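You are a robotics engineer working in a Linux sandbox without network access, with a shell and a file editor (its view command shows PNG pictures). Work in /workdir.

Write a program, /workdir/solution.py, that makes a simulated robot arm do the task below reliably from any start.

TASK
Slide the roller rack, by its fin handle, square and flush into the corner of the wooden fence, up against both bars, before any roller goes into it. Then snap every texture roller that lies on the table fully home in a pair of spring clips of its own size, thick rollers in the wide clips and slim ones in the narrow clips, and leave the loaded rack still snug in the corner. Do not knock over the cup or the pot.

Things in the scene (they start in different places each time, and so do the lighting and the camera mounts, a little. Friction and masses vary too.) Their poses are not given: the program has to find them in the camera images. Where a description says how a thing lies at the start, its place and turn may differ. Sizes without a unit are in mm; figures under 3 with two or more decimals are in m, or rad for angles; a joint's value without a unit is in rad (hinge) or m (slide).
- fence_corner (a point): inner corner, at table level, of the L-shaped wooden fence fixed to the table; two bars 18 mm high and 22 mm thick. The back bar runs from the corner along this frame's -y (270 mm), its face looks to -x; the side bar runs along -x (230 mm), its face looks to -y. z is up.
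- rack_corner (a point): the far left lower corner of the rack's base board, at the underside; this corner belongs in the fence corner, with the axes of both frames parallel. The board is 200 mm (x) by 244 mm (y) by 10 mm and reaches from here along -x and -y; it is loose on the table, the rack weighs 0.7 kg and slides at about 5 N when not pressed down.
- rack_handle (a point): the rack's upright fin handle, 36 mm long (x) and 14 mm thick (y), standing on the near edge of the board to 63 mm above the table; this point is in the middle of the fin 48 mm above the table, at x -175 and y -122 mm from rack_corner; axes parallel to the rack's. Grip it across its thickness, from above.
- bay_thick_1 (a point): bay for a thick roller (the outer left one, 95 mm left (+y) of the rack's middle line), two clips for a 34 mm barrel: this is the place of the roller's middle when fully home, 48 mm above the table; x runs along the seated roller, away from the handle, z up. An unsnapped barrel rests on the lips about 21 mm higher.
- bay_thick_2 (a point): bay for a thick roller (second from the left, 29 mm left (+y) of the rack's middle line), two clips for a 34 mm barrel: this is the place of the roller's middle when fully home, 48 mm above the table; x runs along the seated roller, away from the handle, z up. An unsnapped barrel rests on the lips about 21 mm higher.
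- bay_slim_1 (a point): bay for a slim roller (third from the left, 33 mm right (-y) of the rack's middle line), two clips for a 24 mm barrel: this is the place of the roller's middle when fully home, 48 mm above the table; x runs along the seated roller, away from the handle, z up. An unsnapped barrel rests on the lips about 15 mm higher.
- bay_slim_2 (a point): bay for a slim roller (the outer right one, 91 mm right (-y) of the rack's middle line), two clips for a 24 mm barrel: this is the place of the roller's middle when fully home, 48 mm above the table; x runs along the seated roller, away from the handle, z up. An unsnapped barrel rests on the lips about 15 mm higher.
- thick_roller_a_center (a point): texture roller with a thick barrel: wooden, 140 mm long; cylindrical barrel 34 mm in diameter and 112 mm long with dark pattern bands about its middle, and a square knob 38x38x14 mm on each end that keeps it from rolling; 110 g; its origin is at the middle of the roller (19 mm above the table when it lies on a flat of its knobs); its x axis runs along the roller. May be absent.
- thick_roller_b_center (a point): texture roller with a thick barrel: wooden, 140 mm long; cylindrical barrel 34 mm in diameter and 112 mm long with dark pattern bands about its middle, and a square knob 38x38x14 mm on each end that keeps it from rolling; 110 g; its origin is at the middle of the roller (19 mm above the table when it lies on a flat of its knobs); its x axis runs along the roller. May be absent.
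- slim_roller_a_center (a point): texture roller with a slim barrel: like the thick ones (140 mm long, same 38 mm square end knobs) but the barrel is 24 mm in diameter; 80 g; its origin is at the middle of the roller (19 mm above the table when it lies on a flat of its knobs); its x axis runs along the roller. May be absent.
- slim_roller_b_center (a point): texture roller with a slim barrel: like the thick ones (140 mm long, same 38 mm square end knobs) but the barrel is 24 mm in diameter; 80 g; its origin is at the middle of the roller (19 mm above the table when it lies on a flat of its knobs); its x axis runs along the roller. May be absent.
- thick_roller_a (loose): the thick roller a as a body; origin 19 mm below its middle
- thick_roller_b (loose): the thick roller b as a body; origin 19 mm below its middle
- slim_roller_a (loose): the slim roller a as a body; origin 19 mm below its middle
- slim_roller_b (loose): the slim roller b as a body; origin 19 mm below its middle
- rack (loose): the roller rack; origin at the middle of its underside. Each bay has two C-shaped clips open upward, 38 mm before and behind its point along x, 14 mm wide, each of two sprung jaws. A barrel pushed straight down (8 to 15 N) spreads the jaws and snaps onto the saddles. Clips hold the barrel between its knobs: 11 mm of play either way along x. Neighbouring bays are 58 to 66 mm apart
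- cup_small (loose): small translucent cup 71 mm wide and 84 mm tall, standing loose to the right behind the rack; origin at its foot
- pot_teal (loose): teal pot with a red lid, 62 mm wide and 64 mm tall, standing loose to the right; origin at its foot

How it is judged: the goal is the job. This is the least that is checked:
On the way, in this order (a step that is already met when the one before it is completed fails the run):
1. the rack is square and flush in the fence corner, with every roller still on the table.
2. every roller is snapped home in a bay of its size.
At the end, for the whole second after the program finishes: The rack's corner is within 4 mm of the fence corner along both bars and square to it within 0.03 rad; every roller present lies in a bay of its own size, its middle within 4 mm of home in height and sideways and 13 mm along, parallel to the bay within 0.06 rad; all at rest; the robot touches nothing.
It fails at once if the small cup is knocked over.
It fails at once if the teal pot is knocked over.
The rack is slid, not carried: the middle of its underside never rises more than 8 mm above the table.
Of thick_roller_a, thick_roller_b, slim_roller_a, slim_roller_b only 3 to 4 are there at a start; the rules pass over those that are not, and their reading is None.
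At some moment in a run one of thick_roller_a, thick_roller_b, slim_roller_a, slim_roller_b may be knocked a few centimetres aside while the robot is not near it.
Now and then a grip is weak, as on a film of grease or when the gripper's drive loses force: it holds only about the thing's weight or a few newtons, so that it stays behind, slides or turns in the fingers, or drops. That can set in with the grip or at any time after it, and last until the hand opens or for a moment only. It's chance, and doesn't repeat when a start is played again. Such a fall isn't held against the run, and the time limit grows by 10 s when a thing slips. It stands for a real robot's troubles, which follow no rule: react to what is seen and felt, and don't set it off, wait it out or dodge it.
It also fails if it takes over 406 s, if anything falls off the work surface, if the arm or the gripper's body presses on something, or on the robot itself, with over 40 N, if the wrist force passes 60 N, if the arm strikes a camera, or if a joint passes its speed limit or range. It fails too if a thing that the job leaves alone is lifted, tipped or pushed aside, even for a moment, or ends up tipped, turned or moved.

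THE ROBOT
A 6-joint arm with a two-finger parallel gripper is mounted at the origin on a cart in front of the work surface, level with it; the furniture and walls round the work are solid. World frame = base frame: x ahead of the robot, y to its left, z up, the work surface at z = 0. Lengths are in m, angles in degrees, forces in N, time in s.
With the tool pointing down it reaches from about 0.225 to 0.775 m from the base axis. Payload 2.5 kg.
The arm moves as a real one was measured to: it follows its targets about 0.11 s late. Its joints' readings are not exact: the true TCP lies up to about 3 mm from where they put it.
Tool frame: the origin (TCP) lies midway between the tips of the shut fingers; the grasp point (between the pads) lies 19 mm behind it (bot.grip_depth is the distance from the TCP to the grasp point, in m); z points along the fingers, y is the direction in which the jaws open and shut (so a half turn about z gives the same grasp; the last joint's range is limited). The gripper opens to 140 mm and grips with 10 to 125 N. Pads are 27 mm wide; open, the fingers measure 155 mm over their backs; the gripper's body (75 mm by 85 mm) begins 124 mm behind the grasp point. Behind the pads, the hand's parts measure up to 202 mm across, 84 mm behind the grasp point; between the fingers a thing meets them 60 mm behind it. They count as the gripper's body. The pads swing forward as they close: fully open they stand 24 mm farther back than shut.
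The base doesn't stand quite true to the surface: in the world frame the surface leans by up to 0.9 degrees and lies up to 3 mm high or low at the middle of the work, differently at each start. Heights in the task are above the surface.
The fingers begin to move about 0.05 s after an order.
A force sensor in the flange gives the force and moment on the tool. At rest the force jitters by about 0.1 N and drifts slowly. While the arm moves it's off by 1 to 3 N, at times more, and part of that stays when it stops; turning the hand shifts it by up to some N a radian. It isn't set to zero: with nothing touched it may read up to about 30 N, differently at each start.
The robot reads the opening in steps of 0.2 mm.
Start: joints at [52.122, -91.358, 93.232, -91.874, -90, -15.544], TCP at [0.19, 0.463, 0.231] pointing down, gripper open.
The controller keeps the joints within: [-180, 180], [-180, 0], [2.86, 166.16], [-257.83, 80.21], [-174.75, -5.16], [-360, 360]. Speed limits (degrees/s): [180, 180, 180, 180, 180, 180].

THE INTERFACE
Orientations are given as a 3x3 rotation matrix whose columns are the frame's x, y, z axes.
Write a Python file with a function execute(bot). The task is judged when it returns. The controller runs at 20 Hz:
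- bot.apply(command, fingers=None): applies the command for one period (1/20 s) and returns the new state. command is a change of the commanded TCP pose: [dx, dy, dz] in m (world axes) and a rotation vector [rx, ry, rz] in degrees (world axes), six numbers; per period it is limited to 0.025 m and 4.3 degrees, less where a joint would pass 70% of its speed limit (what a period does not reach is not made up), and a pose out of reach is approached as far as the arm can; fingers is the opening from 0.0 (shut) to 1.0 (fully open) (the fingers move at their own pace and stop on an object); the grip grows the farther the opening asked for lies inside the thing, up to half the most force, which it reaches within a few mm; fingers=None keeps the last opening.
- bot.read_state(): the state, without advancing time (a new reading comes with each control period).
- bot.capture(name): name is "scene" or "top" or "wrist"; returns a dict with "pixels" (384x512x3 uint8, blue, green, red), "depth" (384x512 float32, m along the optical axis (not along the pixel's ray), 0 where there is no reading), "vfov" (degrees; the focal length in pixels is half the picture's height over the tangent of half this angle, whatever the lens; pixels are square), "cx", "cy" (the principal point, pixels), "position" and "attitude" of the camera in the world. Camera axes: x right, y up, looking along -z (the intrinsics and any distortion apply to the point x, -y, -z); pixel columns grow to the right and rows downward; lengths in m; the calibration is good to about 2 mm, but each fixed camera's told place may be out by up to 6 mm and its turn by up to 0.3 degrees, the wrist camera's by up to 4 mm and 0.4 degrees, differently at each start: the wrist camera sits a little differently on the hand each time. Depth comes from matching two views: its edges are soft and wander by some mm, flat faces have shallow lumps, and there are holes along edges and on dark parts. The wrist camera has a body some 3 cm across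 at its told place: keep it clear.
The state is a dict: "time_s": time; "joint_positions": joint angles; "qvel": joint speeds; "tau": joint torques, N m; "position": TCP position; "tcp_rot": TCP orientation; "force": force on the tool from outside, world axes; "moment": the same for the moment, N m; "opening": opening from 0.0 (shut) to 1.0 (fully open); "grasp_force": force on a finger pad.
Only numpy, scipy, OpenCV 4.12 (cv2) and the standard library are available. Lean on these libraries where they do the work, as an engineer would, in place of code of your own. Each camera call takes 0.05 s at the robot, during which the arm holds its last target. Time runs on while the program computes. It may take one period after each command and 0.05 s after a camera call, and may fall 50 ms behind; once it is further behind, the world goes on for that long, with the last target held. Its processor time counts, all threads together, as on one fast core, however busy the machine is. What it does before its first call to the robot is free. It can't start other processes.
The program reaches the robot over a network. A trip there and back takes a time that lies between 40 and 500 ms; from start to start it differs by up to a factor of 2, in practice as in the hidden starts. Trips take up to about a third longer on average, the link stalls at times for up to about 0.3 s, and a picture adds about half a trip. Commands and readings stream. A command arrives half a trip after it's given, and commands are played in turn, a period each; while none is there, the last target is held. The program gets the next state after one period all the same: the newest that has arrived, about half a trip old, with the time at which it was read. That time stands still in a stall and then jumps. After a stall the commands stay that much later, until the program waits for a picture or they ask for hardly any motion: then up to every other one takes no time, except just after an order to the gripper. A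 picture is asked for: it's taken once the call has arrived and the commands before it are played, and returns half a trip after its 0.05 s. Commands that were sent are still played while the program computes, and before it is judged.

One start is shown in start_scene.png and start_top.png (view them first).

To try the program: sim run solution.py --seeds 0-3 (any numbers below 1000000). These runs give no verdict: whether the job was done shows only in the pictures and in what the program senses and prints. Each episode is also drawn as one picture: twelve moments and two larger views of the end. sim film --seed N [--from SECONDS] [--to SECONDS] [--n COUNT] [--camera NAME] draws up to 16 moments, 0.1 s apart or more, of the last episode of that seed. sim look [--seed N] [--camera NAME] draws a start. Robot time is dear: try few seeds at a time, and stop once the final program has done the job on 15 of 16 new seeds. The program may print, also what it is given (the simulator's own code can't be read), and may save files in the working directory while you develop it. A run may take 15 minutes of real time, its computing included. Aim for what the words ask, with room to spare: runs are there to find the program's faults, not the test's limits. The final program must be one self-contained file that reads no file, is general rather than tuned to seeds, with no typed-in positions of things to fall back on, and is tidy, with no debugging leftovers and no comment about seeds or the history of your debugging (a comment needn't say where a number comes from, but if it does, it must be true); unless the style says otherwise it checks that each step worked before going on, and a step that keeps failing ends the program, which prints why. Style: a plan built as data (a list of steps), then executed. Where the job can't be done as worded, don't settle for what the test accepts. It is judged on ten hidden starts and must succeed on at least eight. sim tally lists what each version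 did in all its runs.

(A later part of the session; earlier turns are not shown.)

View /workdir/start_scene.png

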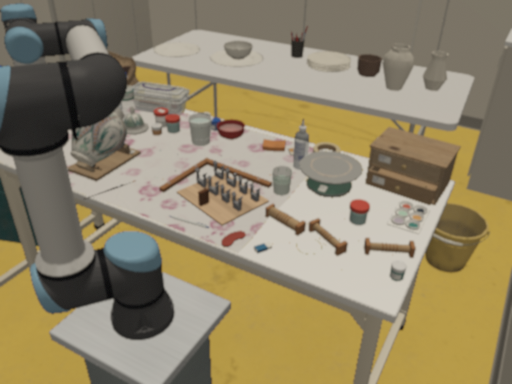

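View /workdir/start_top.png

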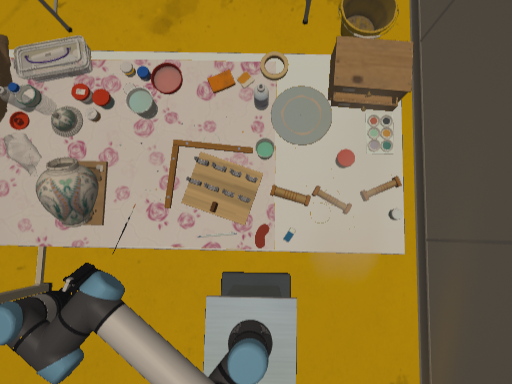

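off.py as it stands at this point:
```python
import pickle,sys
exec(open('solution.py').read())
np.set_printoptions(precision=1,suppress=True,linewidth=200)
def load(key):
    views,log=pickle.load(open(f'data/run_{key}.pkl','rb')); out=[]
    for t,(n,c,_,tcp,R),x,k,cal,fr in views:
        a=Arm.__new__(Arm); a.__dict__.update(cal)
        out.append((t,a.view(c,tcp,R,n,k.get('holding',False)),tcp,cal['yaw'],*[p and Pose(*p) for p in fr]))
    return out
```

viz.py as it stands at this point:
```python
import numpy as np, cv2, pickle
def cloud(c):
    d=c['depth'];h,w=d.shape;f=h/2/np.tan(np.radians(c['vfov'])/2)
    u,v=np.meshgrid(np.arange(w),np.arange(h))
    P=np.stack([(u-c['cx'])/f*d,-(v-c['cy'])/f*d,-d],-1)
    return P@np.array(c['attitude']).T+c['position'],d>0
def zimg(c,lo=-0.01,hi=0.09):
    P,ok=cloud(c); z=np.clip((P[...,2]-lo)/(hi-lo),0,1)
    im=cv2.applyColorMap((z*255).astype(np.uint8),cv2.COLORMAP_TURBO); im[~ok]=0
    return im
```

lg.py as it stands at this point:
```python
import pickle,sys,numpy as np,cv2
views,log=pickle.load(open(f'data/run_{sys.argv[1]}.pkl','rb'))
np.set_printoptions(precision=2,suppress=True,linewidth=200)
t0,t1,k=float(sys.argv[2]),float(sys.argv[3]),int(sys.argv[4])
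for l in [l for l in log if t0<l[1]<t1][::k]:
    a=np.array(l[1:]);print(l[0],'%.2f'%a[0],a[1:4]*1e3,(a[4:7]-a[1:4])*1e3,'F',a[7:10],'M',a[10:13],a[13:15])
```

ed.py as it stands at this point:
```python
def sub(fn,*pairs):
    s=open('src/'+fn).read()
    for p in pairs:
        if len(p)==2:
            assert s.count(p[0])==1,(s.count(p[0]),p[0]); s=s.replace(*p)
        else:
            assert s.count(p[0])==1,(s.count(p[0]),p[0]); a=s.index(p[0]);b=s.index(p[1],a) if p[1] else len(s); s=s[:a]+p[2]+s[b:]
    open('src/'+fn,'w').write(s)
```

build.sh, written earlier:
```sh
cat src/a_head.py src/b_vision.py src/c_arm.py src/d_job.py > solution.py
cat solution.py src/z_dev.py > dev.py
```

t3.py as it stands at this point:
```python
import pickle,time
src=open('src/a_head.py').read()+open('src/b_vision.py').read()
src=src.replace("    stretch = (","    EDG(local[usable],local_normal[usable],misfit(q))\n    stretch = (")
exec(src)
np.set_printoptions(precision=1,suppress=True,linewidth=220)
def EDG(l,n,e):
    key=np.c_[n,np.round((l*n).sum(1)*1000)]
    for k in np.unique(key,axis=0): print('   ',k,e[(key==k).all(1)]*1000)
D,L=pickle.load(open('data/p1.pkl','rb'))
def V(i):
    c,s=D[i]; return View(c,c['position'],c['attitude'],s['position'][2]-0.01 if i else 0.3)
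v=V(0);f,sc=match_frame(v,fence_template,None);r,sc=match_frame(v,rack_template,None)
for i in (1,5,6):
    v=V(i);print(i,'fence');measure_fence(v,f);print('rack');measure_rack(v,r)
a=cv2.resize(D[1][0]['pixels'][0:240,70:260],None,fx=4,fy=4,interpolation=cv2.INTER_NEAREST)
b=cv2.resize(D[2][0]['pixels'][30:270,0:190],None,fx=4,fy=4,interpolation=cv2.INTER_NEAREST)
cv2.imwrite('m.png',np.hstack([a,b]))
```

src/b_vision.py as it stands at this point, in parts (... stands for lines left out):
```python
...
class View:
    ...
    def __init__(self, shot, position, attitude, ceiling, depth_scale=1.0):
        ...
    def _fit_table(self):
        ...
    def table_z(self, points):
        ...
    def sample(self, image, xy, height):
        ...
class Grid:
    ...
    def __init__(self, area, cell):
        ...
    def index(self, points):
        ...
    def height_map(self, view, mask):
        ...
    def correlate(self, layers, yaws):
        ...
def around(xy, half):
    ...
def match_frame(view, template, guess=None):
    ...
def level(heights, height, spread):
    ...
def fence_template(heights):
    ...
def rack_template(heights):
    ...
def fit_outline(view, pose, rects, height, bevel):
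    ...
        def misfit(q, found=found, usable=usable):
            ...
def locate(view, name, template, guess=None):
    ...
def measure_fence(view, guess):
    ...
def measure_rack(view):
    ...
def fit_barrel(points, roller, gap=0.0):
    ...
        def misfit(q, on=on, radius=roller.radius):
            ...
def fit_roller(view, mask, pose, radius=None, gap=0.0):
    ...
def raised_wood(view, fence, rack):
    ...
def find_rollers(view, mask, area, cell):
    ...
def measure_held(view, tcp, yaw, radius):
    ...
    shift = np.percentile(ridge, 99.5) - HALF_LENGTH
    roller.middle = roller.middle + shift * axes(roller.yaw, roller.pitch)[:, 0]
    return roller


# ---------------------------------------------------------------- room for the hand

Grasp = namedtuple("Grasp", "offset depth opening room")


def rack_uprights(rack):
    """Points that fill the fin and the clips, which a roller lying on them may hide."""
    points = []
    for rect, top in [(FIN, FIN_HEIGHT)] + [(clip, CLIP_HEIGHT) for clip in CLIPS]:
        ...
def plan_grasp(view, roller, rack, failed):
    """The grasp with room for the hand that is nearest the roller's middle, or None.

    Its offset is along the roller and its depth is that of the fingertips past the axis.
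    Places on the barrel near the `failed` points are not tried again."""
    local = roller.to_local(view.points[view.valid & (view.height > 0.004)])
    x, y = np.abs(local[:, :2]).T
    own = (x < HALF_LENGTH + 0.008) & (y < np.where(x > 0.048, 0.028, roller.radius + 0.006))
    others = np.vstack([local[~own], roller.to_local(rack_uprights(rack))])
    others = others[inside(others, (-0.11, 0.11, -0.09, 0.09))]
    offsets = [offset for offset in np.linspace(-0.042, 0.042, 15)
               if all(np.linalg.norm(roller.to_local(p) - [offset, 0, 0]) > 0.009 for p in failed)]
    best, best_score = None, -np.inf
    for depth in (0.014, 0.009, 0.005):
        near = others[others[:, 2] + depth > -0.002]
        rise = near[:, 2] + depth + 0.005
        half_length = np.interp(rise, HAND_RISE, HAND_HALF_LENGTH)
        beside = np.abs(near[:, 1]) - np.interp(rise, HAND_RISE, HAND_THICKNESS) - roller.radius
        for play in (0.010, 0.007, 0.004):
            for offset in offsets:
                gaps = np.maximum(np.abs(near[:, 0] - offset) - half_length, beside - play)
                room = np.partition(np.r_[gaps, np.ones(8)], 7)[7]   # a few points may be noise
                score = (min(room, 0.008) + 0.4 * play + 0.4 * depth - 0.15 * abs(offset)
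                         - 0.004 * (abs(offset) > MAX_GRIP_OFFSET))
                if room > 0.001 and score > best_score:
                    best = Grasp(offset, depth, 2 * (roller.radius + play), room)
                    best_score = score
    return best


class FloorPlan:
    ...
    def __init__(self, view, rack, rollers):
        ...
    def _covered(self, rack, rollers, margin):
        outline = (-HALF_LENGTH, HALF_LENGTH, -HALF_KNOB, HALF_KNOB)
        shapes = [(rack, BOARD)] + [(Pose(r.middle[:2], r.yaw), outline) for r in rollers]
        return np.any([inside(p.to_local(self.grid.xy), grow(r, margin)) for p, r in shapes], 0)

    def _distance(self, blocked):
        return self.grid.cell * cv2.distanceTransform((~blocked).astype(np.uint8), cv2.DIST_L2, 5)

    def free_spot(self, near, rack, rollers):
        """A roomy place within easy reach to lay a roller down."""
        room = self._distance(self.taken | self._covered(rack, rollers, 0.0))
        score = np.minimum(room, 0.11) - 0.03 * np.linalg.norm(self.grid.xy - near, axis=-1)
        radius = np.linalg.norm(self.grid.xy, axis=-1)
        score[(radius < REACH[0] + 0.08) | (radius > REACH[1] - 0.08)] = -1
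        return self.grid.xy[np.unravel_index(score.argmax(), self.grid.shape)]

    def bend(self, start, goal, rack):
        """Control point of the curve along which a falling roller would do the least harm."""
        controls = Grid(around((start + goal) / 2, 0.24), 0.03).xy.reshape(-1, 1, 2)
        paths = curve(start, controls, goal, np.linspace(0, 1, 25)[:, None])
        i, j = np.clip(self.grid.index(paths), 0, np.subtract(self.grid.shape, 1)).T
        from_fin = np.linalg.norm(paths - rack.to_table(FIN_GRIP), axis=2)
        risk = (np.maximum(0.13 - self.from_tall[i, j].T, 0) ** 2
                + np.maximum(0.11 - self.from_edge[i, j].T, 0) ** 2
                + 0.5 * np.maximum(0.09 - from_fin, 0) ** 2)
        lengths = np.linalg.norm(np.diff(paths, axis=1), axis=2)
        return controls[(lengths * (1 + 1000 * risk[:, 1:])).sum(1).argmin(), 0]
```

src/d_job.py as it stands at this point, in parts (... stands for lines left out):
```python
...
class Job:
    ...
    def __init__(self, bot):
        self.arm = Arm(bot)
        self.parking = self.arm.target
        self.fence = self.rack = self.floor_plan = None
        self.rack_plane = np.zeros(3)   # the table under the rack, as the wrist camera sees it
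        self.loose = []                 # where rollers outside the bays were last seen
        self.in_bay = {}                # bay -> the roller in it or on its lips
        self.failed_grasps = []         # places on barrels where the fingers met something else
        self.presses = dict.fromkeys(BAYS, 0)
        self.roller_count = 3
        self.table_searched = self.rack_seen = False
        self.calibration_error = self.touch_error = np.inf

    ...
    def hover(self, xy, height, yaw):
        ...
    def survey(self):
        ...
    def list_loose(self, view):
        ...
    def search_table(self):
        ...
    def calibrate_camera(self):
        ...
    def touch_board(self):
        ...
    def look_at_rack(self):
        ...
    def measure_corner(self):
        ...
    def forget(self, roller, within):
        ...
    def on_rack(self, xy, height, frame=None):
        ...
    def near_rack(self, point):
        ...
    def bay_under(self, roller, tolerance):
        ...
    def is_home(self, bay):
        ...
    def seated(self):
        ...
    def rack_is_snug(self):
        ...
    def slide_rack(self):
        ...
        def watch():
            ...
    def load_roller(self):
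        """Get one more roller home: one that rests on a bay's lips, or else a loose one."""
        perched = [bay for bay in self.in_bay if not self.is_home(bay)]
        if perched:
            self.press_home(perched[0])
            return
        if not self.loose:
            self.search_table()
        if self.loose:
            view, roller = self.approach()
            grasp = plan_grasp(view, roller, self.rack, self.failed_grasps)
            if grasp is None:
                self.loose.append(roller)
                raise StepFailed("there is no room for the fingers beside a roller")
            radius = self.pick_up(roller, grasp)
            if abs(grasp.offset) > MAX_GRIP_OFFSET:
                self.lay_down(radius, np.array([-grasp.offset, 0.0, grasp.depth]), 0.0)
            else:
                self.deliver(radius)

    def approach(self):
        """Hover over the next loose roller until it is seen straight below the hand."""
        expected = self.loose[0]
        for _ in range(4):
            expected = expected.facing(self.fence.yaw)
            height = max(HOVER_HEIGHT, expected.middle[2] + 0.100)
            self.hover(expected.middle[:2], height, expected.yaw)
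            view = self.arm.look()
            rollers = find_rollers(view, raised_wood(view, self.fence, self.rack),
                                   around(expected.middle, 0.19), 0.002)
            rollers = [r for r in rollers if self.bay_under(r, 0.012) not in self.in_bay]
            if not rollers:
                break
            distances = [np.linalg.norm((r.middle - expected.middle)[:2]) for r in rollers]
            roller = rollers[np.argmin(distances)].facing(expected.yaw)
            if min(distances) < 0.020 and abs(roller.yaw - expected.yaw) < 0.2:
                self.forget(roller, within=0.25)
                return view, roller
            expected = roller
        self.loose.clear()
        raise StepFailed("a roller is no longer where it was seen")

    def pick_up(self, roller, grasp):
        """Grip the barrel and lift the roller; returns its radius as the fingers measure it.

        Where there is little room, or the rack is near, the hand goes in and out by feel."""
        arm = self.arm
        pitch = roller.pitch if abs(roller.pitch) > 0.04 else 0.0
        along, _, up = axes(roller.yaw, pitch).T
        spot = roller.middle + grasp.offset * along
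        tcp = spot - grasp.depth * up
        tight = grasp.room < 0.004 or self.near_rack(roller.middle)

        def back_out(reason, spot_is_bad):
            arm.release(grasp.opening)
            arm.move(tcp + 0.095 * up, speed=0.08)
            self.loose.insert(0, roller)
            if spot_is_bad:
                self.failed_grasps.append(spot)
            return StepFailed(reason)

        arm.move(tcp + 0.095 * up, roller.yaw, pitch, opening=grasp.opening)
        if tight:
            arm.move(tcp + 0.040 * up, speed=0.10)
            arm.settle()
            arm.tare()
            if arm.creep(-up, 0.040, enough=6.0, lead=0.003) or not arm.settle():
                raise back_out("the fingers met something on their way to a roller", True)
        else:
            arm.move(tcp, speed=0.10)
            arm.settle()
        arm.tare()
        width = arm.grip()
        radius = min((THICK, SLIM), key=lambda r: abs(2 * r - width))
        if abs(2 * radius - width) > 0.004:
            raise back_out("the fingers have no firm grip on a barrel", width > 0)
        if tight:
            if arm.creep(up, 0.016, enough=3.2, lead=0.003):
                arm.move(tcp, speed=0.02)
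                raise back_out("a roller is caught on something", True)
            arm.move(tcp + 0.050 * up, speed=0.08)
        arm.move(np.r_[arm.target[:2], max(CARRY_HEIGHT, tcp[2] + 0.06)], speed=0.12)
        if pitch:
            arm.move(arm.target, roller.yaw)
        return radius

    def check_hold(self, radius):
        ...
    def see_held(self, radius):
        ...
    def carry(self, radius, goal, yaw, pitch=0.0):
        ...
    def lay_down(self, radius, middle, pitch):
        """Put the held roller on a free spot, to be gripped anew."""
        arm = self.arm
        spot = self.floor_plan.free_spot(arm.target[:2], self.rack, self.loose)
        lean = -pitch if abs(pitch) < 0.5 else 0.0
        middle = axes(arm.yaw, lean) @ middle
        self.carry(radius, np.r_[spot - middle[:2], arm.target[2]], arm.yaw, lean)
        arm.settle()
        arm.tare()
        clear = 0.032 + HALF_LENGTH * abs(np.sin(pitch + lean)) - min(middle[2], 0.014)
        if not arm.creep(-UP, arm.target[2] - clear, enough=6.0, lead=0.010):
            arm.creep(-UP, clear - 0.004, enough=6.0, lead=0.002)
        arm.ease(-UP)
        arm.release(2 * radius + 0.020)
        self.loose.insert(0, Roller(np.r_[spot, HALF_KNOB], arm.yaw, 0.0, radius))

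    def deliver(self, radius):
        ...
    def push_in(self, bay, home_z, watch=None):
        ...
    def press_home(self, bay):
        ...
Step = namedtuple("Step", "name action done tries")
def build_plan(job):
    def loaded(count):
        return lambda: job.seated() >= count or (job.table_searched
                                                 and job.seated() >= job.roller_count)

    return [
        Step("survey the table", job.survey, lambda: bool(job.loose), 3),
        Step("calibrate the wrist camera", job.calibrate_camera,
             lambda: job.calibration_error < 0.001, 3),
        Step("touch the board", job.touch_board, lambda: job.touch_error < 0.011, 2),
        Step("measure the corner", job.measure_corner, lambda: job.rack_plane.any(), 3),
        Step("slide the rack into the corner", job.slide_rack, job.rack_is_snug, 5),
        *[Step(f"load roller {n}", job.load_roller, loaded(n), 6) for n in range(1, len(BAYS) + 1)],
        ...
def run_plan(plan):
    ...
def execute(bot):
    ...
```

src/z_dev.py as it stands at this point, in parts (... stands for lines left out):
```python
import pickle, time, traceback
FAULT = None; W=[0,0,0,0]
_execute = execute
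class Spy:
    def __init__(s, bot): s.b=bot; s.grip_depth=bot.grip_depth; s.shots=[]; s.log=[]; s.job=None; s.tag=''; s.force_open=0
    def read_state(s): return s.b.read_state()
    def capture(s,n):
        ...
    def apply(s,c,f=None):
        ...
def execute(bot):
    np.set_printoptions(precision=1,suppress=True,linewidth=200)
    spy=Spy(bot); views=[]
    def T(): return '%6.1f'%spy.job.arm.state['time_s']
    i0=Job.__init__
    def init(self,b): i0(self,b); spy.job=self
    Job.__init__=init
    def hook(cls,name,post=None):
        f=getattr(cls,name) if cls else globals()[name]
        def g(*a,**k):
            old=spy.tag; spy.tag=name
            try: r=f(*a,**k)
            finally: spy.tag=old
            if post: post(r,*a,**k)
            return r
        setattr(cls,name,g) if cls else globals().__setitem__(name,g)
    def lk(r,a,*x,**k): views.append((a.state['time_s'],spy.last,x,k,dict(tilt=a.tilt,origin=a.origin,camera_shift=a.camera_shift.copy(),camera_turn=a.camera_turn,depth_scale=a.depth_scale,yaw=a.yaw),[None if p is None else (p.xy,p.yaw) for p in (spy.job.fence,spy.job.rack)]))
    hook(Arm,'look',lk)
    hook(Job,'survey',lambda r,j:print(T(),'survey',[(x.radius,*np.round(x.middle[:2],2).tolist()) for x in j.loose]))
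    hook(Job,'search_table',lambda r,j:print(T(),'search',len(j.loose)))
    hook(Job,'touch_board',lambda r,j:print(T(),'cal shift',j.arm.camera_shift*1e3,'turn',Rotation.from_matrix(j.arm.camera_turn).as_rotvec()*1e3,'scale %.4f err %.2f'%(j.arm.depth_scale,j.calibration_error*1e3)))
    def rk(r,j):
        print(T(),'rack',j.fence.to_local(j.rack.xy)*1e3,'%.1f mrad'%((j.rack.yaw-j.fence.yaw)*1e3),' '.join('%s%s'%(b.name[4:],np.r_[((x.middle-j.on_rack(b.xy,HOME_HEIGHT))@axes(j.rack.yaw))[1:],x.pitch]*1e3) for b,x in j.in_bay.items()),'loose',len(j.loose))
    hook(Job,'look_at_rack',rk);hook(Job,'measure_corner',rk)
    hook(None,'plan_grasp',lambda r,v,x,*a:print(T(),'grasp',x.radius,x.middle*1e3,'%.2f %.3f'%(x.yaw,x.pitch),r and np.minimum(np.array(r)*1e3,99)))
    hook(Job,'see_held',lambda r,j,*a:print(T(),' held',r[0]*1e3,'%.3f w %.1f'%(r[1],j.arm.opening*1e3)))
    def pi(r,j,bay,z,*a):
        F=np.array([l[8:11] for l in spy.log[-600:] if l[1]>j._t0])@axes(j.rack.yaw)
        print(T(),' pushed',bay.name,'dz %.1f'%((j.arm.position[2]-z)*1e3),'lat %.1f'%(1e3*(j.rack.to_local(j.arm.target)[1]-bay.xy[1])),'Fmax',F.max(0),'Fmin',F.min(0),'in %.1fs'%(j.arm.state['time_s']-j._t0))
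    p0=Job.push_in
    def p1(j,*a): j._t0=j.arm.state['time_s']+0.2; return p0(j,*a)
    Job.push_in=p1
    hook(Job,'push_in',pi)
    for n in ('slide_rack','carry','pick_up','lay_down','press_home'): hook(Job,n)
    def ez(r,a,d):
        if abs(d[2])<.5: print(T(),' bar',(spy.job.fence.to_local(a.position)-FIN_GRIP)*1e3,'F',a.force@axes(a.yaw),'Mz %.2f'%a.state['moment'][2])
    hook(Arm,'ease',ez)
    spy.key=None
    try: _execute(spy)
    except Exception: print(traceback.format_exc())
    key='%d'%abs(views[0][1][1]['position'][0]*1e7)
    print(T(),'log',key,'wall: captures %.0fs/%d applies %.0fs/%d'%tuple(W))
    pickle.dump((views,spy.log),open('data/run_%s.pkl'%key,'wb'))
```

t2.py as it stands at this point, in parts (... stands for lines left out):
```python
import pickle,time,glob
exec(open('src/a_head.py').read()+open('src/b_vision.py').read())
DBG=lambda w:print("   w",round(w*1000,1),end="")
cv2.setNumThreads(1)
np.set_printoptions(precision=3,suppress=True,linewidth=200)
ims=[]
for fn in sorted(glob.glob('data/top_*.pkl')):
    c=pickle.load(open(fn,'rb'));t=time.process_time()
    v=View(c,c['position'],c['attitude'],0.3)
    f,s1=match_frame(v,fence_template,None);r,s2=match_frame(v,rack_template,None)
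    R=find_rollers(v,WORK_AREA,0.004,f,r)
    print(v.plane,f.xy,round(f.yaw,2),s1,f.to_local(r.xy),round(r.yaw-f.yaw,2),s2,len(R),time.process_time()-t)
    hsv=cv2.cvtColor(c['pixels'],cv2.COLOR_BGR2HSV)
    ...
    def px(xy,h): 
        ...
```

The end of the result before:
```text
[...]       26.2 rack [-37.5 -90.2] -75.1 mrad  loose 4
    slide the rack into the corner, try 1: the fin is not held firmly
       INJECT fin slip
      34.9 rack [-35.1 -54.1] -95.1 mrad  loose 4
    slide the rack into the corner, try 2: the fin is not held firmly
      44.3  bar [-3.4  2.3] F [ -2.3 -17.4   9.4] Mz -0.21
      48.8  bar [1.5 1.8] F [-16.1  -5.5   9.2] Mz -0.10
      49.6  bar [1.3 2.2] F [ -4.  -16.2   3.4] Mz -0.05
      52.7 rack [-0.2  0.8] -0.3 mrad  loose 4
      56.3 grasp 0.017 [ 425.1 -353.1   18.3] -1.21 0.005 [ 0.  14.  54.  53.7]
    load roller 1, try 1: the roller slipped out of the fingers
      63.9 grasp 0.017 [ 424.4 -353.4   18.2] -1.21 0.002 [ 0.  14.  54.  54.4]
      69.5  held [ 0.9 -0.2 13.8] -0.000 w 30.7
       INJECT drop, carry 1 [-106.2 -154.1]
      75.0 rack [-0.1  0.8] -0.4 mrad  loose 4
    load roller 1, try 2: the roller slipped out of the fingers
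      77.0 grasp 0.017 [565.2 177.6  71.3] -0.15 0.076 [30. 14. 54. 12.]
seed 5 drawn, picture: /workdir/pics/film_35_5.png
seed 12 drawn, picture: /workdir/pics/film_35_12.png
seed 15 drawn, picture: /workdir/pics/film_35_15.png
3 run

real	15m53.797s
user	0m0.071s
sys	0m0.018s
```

```bash
cd /workdir; sim film --seed 15 --from 76 --to 96.6 --n 8 --camera wrist; python3 - <<'E'
from off import *
from viz import zimg
V=load(3717234)
ims=[]
for t,v,tcp,yaw,f,r in V:
    if any(abs(t-x)<.4 for x in (62.5,240,272.6,200.8)):
        z=cv2.applyColorMap((np.clip(v.height/.1,0,1)*255).astype(np.uint8),cv2.COLORMAP_TURBO);z[~v.valid]=0
        ims.append(np.hstack([v.pixels,z]))
cv2.imwrite('m.png',np.vstack([np.hstack(ims[:2]),np.hstack(ims[2:4])]))
E
python3 lg.py 3717234 240 272 16 | cut -c1-150
```

View /workdir/m.png

View /workdir/pics/film_35_15.png

```text
picture: /workdir/pics/part_2_15.png
pick_up 240.04 [ 678.39 -309.05  125.  ] [-0.05 -0.01 -0.02] F [ 1.5  -1.6   1.01] M [-0.95 -0.46 -0.18] [139.94   0.  ]
pick_up 240.87 [ 716.69 -323.56  104.86] [-25.8    9.74  13.7 ] F [ 0.05 -1.18  1.45] M [-0.91 -0.38 -0.14] [36.35  0.  ]
pick_up 241.68 [ 717.66 -323.93   59.35] [ 0.03 -0.05 38.43] F [ 0.83 -1.47  1.76] M [-0.94 -0.43 -0.13] [32.04  0.  ]
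pick_up 242.41 [ 717.66 -323.93   49.35] [-0.12  0.04  0.52] F [ 1.16 -1.79  1.27] M [-0.93 -0.45 -0.15] [32.04  0.  ]
pick_up 243.27 [ 717.66 -323.93   45.37] [-0.04 -0.01  2.18] F [ 0.13  0.73 -0.12] M [-0.92 -0.48 -0.17] [32.04  0.  ]
pick_up 244.04 [ 717.66 -323.93   40.81] [-0.06 -0.    2.7 ] F [-0.13  0.29 -0.52] M [-0.93 -0.45 -0.15] [32.04  0.  ]
pick_up 244.86 [ 717.66 -323.93   37.04] [-0.04  0.01  2.38] F [-0.35  0.23 -0.05] M [-0.93 -0.43 -0.14] [32.04  0.  ]
pick_up 245.62 [ 717.66 -323.93   32.69] [-0.04 -0.    2.62] F [-0.19 -0.24  0.26] M [-0.95 -0.44 -0.15] [32.04  0.  ]
pick_up 246.47 [ 717.66 -323.93   28.93] [-0.05 -0.    2.36] F [-0.21  0.6  -0.21] M [-0.93 -0.44 -0.15] [32.04  0.  ]
pick_up 247.28 [ 717.66 -323.93   25.12] [-0.04  0.    2.58] F [-0.37  0.16 -0.83] M [-0.97 -0.45 -0.14] [32.04  0.  ]
pick_up 248.06 [ 717.66 -323.93   21.47] [-0.04 -0.01  2.53] F [ 0.15  0.   -0.02] M [-0.93 -0.47 -0.17] [32.04  0.  ]
pick_up 248.86 [ 717.66 -323.93   17.59] [-0.03 -0.01  2.65] F [-0.29  0.54  0.07] M [-0.94 -0.45 -0.15] [32.04  0.  ]
pick_up 249.60 [ 717.66 -323.93   14.06] [-0.04  0.    2.39] F [-0.88 -0.02  0.44] M [-0.94 -0.42 -0.13] [32.04  0.  ]
pick_up 250.47 [ 717.66 -323.93    9.96] [-0.05  0.    2.22] F [-0.79 -0.17 -0.35] M [-0.96 -0.42 -0.13] [32.04  0.  ]
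pick_up 251.21 [ 717.66 -323.93    9.35] [-0.05  0.   -0.02] F [ 0.25  0.08 -0.13] M [-0.91 -0.41 -0.14] [32.04  0.  ]
pick_up 252.06 [ 717.66 -323.93   11.06] [ 0.16 -0.06 -1.32] F [0.48 0.06 2.32] M [-0.76 -0.41 -0.16] [20.09 62.03]
pick_up 252.86 [ 717.66 -323.93   14.14] [-0.1   0.06 -2.28] F [ 0.32  0.15 -1.63] M [-0.87 -0.5  -0.15] [20.09 61.61]
pick_up 253.57 [ 717.66 -323.93   17.82] [-0.06  0.06 -2.58] F [ 0.25  0.45 -1.81] M [-0.86 -0.48 -0.14] [20.09 61.61]
pick_up 254.47 [ 717.66 -323.93   21.77] [-0.09  0.11 -2.47] F [ 0.89  0.85 -2.29] M [-0.83 -0.55 -0.18] [20.09 61.61]
pick_up 255.28 [ 717.66 -323.93   25.24] [-0.07  0.12 -2.04] F [ 0.83  0.28 -1.74] M [-0.83 -0.55 -0.17] [20.09 61.61]
pick_up 256.04 [ 717.66 -323.93   55.99] [ -0.14   0.14 -29.56] F [ 1.36  0.79 -2.36] M [-0.82 -0.57 -0.19] [20.09 61.61]
pick_up 256.77 [ 717.66 -323.93   94.86] [ -0.04   0.   -36.11] F [ 0.56 -0.57 -1.64] M [-0.97 -0.48 -0.14] [20.09 61.59]
carry 257.65 [ 667.61 -274.9   105.  ] [ 50.04 -49.04  -1.5 ] F [ 1.17  0.12 -1.72] M [-0.95 -0.51 -0.17] [20.09 61.6 ]
carry 258.40 [ 564.48 -318.86  105.  ] [70.19 64.45  0.15] F [ 1.77  0.8  -2.07] M [-0.8  -0.58 -0.17] [20.09 61.6 ]
lay_down 259.26 [ 564.39 -319.56  103.57] [-0.1   0.04  1.3 ] F [ 0.13 -0.03 -0.27] M [-0.99 -0.49 -0.16] [20.09 61.6 ]
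lay_down 260.07 [ 564.39 -319.56   88.83] [-0.14  0.1   6.44] F [-0.34 -0.58  0.21] M [-0.99 -0.46 -0.13] [20.09 61.6 ]
lay_down 260.85 [ 564.39 -319.56   76.85] [-0.12  0.08  8.39] F [0.25 0.69 0.34] M [-0.92 -0.49 -0.17] [20.09 61.6 ]
lay_down 261.61 [ 564.39 -319.56   64.38] [-0.05  0.02  9.62] F [-0.32  0.51  0.48] M [-0.93 -0.47 -0.15] [20.09 61.6 ]
lay_down 262.48 [ 564.39 -319.56   52.29] [-0.1   0.05  6.35] F [-0.43  0.32  0.77] M [-0.95 -0.46 -0.15] [20.09 61.6 ]
lay_down 263.16 [ 564.39 -319.56   39.  ] [-0.12  0.06  8.22] F [0.1  0.26 0.64] M [-0.94 -0.48 -0.15] [20.09 61.6 ]
lay_down 264.08 [ 564.39 -319.56   25.32] [-0.13  0.06  8.15] F [-0.13  0.52 -0.18] M [-0.97 -0.48 -0.15] [20.09 61.6 ]
lay_down 264.88 [ 564.39 -319.56   22.14] [-0.11  0.05  0.75] F [-0.45  0.79  0.61] M [-0.93 -0.46 -0.15] [20.09 61.6 ]
lay_down 265.67 [ 564.39 -319.56   19.13] [-0.1   0.05  1.66] F [-0.17 -0.01  1.02] M [-0.95 -0.49 -0.15] [20.09 61.6 ]
lay_down 266.48 [ 564.39 -319.56   16.65] [-0.09  0.05  1.84] F [0.27 0.34 1.01] M [-0.93 -0.5  -0.16] [20.09 61.6 ]
lay_down 267.27 [ 564.39 -319.56   14.37] [-0.08  0.04  1.58] F [0.53 0.69 1.56] M [-0.91 -0.5  -0.18] [20.09 61.6 ]
lay_down 268.02 [ 564.39 -319.56   11.79] [-0.1   0.04  1.49] F [0.38 0.17 0.55] M [-0.97 -0.51 -0.16] [20.09 61.6 ]
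lay_down 268.77 [ 564.39 -319.56    8.9 ] [-0.1   0.04  1.84] F [-0.13 -0.02  0.35] M [-0.97 -0.48 -0.14] [20.09 61.6 ]
lay_down 269.67 [ 564.39 -319.56    9.58] [ 0.37 -0.39 -0.15] F [-3.33  2.4  15.47] M [-0.14  0.65 -0.14] [20.09 62.98]
 270.48 [ 564.39 -319.56   90.09] [ -0.14   0.06 -79.88] F [0.02 0.42 0.25] M [-0.94 -0.44 -0.14] [43.99  0.  ]
 271.24 [ 544.7  -312.28  130.25] [19.85 -7.44 -9.78] F [-0.8   0.39  1.58] M [-0.95 -0.42 -0.14] [43.99  0.  ]
```

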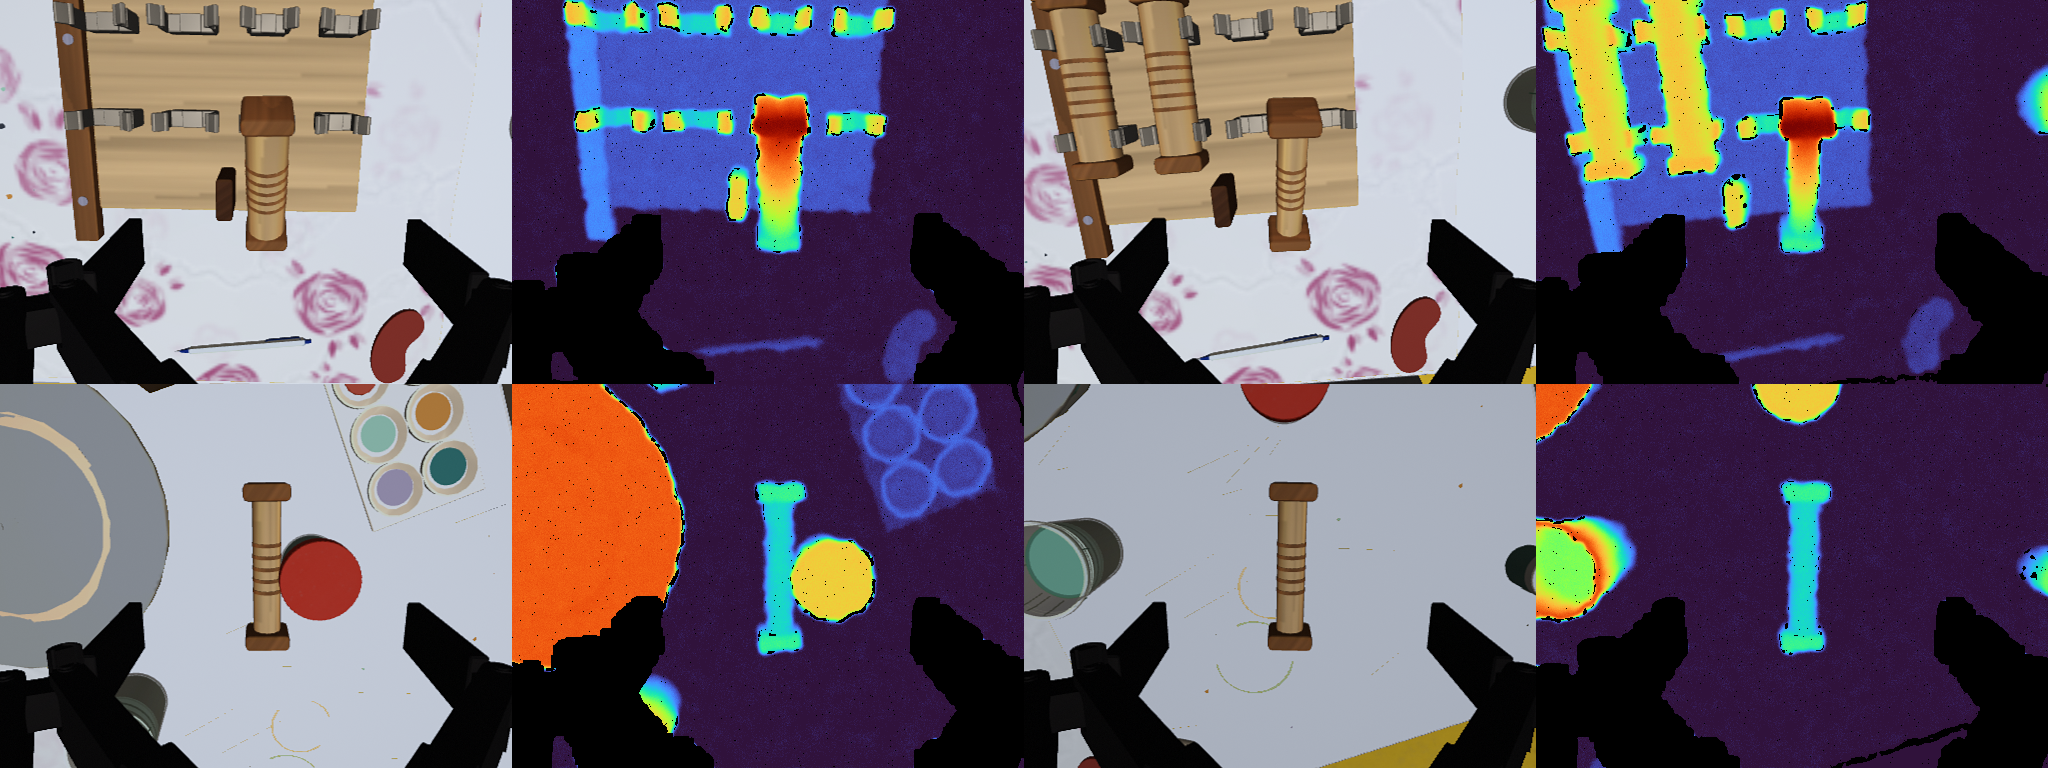

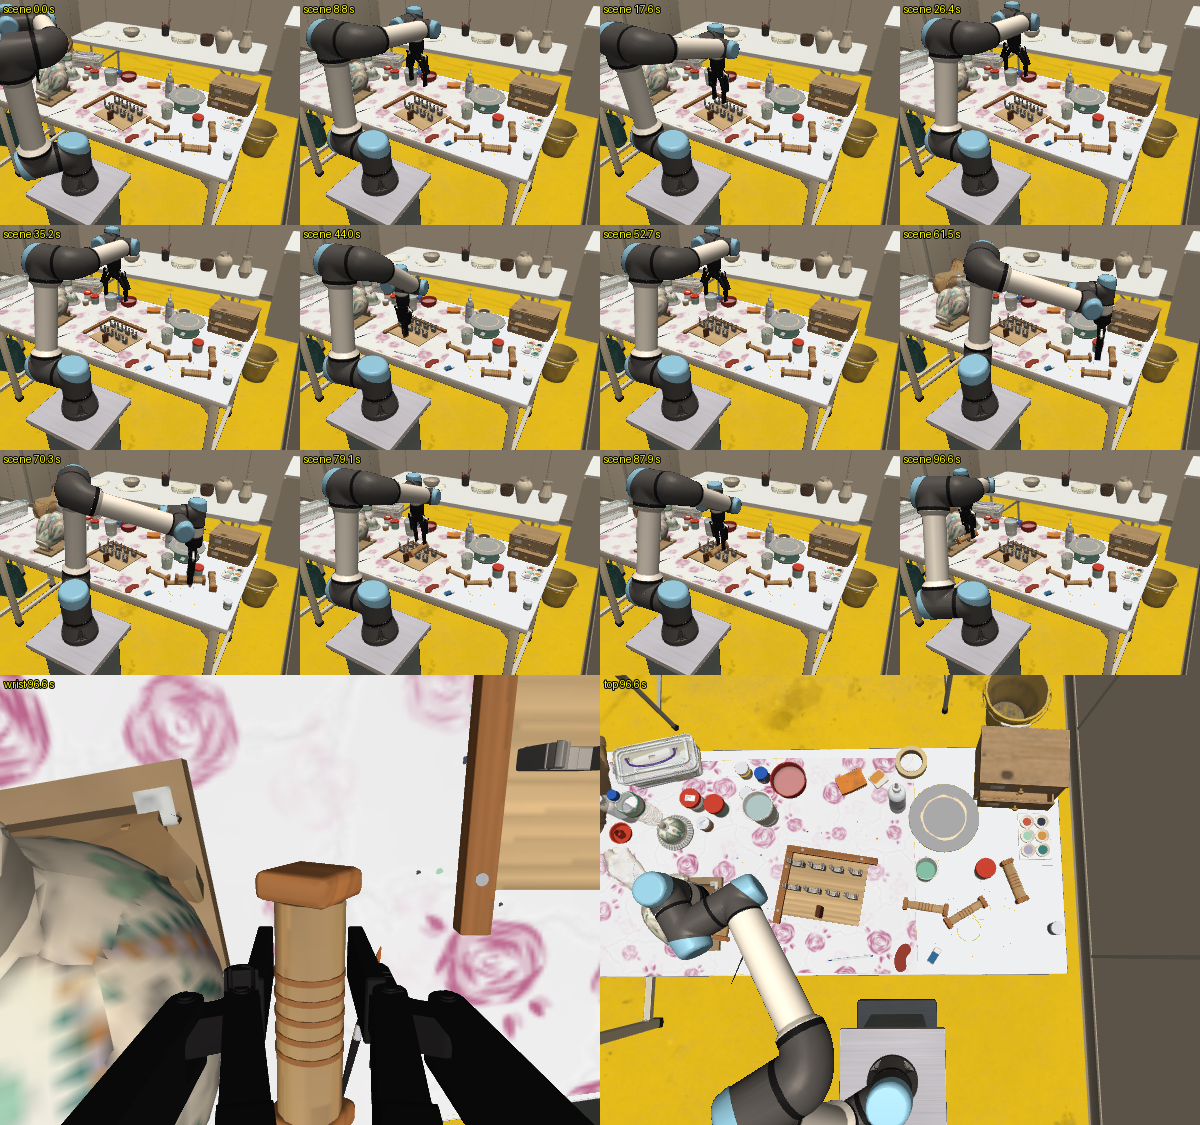

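```bash
cd /workdir; python3 - <<'E'
from ed import sub
sub('b_vision.py',
('"offset depth opening room")','"offset depth opening room half_widths")'),
("    offsets = [offset for","    best, best_score",'''    holds = [(offset, roller.radius, (THICK, SLIM)) for offset in np.linspace(-0.042, 0.042, 15)]
    holds += [(offset, HALF_KNOB, (HALF_KNOB,)) for offset in (-0.068, 0.068)]
    holds = [hold for hold in holds if all(
        np.linalg.norm(roller.to_local(point) - [hold[0], 0, 0]) > 0.009 for point in failed)]
'''),
("(-0.11, 0.11, -0.09, 0.09)","(-0.13, 0.13, -0.09, 0.09)"),
("HAND_THICKNESS) - roller.radius\n","HAND_THICKNESS)\n"),
("            for offset in offsets:","    return best\n",'''            for offset, half_width, may_be in holds:
                gaps = np.maximum(np.abs(near[:, 0] - offset) - half_length,
                                  beside - half_width - play)
                room = np.partition(np.r_[gaps, np.ones(8)], 7)[7]   # a few points may be noise
                score = (min(room, 0.008) + 2 * min(room, 0.004) + 0.4 * (play + depth)
                         - 0.15 * abs(offset) - 0.004 * (abs(offset) > MAX_GRIP_OFFSET))
                if room > 0.001 and score > best_score:
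                    best = Grasp(offset, depth, 2 * (half_width + play), room, may_be)
                    best_score = score
'''),
('''The grasp with room for the hand that is nearest the roller's middle, or None.''','''The best grasp on barrel or knob: roomy and near the roller's middle. None if none fits.'''),
("Places on the barrel near","Places near"),
("    def free_spot(","    def bend(",'''    def _at(self, distances, xy):
        i, j = np.moveaxis(np.clip(self.grid.index(xy), 0, np.subtract(self.grid.shape, 1)), -1, 0)
        return distances[i, j]

    def free_spot(self, near, yaw, rack, rollers):
        """A roomy place on the open side of the rack to lay a roller down with this heading."""
        xy = self.grid.xy
        from_things = self._distance(self.taken | self._covered(rack, rollers, 0.0))
        room = np.min([self._at(from_things, xy + s * rot2(yaw)[:, 0])
                       for s in np.linspace(-HALF_BARREL, HALF_BARREL, 5)], 0)
        score = (np.minimum(room, 0.06) + 0.2 * np.minimum(self.from_tall, 0.15)
                 - 0.03 * np.linalg.norm(xy - near, axis=-1))
        radius = np.linalg.norm(xy, axis=-1)
        score[(radius < REACH[0] + 0.08) | (radius > REACH[1] - 0.08)
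              | (rack.to_local(xy)[..., 1] > BOARD[2])] = -1
        return xy[np.unravel_index(score.argmax(), self.grid.shape)]

'''),
("        i, j = np.clip(self.grid.index(paths), 0, np.subtract(self.grid.shape, 1)).T\n",""),
("self.from_tall[i, j].T","self._at(self.from_tall, paths)"),("self.from_edge[i, j].T","self._at(self.from_edge, paths)"))
sub('d_job.py',
("free_spot(arm.target[:2], self.rack","free_spot(arm.target[:2], arm.yaw, self.rack"),
('''Grip the barrel and lift the roller; returns its radius as the fingers measure it.

        Where there is little room, or the rack is near, the hand goes in and out by feel."""''',
'''Grip and lift the roller; returns half its width between the fingers, as they find it.

        The hand goes in by feel where room is short, and comes out by feel near the rack."""'''),
("        tight = grasp.room < 0.004 or self.near_rack(roller.middle)\n","        near_rack = self.near_rack(roller.middle)\n"),
("        if tight:\n            arm.move(tcp + 0.040","        if near_rack or grasp.room < 0.004:\n            arm.move(tcp + 0.040"),
("min((THICK, SLIM), key=lambda r: abs(2 * r - width))","min(grasp.half_widths, key=lambda r: abs(2 * r - width))"),
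("no firm grip on a barrel","no firm grip on a roller"),
("        if tight:\n            if arm.creep(up, 0.016, enough=3.2","        if near_rack:\n            if arm.creep(up, 0.016, enough=3.8"),
("places on barrels where","places on rollers where"),
("        if self.loose:\n            view, roller","    def approach(",'''        if not self.loose:
            self.look_at_rack()
            return
        view, roller = self.approach()
        grasp = plan_grasp(view, roller, self.rack, self.failed_grasps)
        if grasp is None:
            self.loose.append(roller)
            raise StepFailed("there is no room for the fingers beside a roller")
        radius = self.pick_up(roller, grasp)
        if abs(grasp.offset) > MAX_GRIP_OFFSET:
            self.lay_down(radius, np.array([-grasp.offset, 0.0, grasp.depth]), 0.0)
        else:
            self.deliver(radius)

'''),
("loaded(n), 6)","loaded(n), 8)"),
("        self.loose.insert(0, Roller(np.r_[spot, HALF_KNOB], arm.yaw, 0.0, radius))","        self.loose.insert(0, Roller(np.r_[spot, HALF_KNOB], arm.yaw))"))
sub('z_dev.py',("np.array(r)*1e3","np.array(r[:4])*1e3"))
E
sh build.sh; python3 - <<'E'
from off import *
import glob
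V=load(3717234)
for t,v,tcp,yaw,f,r in V:
    if any(abs(t-x)<.4 for x in (62.5,240,272.6,200.8)):
        R=find_rollers(v,raised_wood(v,f,r),around(tcp,.19),.002);R.sort(key=lambda x:np.linalg.norm((x.middle-tcp)[:2]))
        print(t,plan_grasp(v,R[0].facing(yaw),r,[]))
ims=[]
for fn in sorted(glob.glob('data/top_*.pkl')):
    c=pickle.load(open(fn,'rb'));v=View(c,c['position'],c['attitude'],0.35)
    f=locate(v,'',fence_template);r=locate(v,'',rack_template);R=find_rollers(v,raised_wood(v,f,r),WORK_AREA,.004);fp=FloorPlan(v,r,R)
    im=cv2.resize(c['pixels'],None,fx=2,fy=2)
    def px(xy,h): 
        l=(np.c_[xy,v.table_z(xy)+h]-v.position)@v.attitude; return np.rint(2*(v.principal+v.focal*l[:,:2]*[1,-1]/-l[:,2:])).astype(np.int32)
    s=fp.free_spot(f.to_table(RACK_MIDDLE),0.,f,R)
    cv2.polylines(im,[px(Pose(s,0).to_table(corners((-.07,.07,-.019,.019))[[0,1,3,2]]),0)],True,(0,0,255))
    for x,b in zip(R,BAYS):
        g=f.to_table(b.xy);cv2.polylines(im,[px(curve(x.middle[:2],fp.bend(x.middle[:2],g,f),g,np.linspace(0,1,30)[:,None]),0)],False,(255,0,0))
    ims.append(im[150:530,270:860])
cv2.imwrite('m.png',np.vstack([np.hstack(ims[i:i+3]) for i in range(0,12,3)]))
E
python3 lg.py 3717234 74 80 8 | cut -c1-130
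```

View /workdir/m.png

```text
62.55 Grasp(offset=np.float64(0.030000000000000006), depth=0.005, opening=0.054000000000000006, room=np.float64(0.0019532423285046462), half_widths=(0.017, 0.012))
200.7833 Grasp(offset=np.float64(0.0), depth=0.014, opening=0.044, room=np.float64(0.016982914598515995), half_widths=(0.017, 0.012))
239.9917 Grasp(offset=0.068, depth=0.014, opening=0.057999999999999996, room=np.float64(0.006957556600197172), half_widths=(0.019,))
272.625 Grasp(offset=np.float64(0.0), depth=0.014, opening=0.044, room=np.float64(0.06510932365035432), half_widths=(0.017, 0.012))
pick_up 74.04 [580.92 109.11  59.27] [-0.29  0.    0.5 ] F [-0.43  0.74 -0.33] M [-0.9   0.8  -0.14] [53.95  0.  ]
pick_up 74.49 [580.92 109.11  59.27] [-0.01 -0.   -0.02] F [0.61 0.15 0.24] M [-0.91  0.78 -0.16] [53.95  0.  ]
pick_up 74.88 [580.92 109.11  59.27] [-0.01 -0.   -0.01] F [ 0.37 -0.08  0.27] M [-0.91  0.79 -0.15] [37.18  0.  ]
pick_up 75.26 [580.72 109.1   59.65] [ 0.24  0.17 -0.27] F [-0.93  1.18  2.12] M [-0.6   0.9   0.05] [29.71 62.23]
pick_up 75.67 [579.48 109.06  61.98] [ 1.47  0.21 -2.61] F [-0.7   1.32  2.1 ] M [-0.6   0.91  0.04] [29.71 62.23]
pick_up 76.08 [579.21 109.05  62.49] [ 0.43 -0.01 -1.14] F [ 1.02 -0.36 -1.09] M [-0.96  0.84 -0.19] [29.71 62.11]
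pick_up 76.48 [578.06 109.01  64.65] [ 1.15  0.02 -2.53] F [ 0.91  0.18 -1.41] M [-0.96  0.85 -0.19] [29.71 62.11]
pick_up 76.88 [576.99 108.98  66.65] [ 1.04  0.02 -2.22] F [ 0.92  0.02 -1.14] M [-0.95  0.86 -0.18] [29.71 62.11]
pick_up 77.28 [576.27 108.96  68.01] [ 0.99  0.02 -2.27] F [ 0.27 -0.07 -1.49] M [-0.96  0.94 -0.15] [29.71 62.11]
pick_up 77.67 [575.25 108.92  69.94] [ 1.05  0.04 -2.36] F [ 0.75  0.72 -1.75] M [-0.9   0.91 -0.16] [29.71 62.11]
pick_up 78.05 [574.46 108.9   71.42] [ 1.06  0.04 -2.39] F [ 0.53  0.98 -1.34] M [-0.89  0.91 -0.16] [29.71 62.11]
pick_up 78.40 [573.55 108.87  73.12] [ 1.22  0.04 -2.66] F [ 0.22  0.13 -1.09] M [-0.93  0.94 -0.15] [29.71 62.11]
pick_up 78.88 [571.83 108.81  76.36] [ 1.84  0.06 -3.85] F [ 0.31  0.06 -1.15] M [-0.95  0.93 -0.16] [29.71 62.11]
pick_up 79.21 [561.   108.47  96.74] [ 12.25   0.4  -23.5 ] F [ 0.27 -0.24 -1.51] M [-0.94  0.93 -0.15] [29.71 62.11]
pick_up 79.68 [557.45 108.35 103.85] [  7.54   0.24 -15.03] F [-0.45  0.67 -1.2 ] M [-0.88  0.97 -0.13] [29.71 62.11]
```

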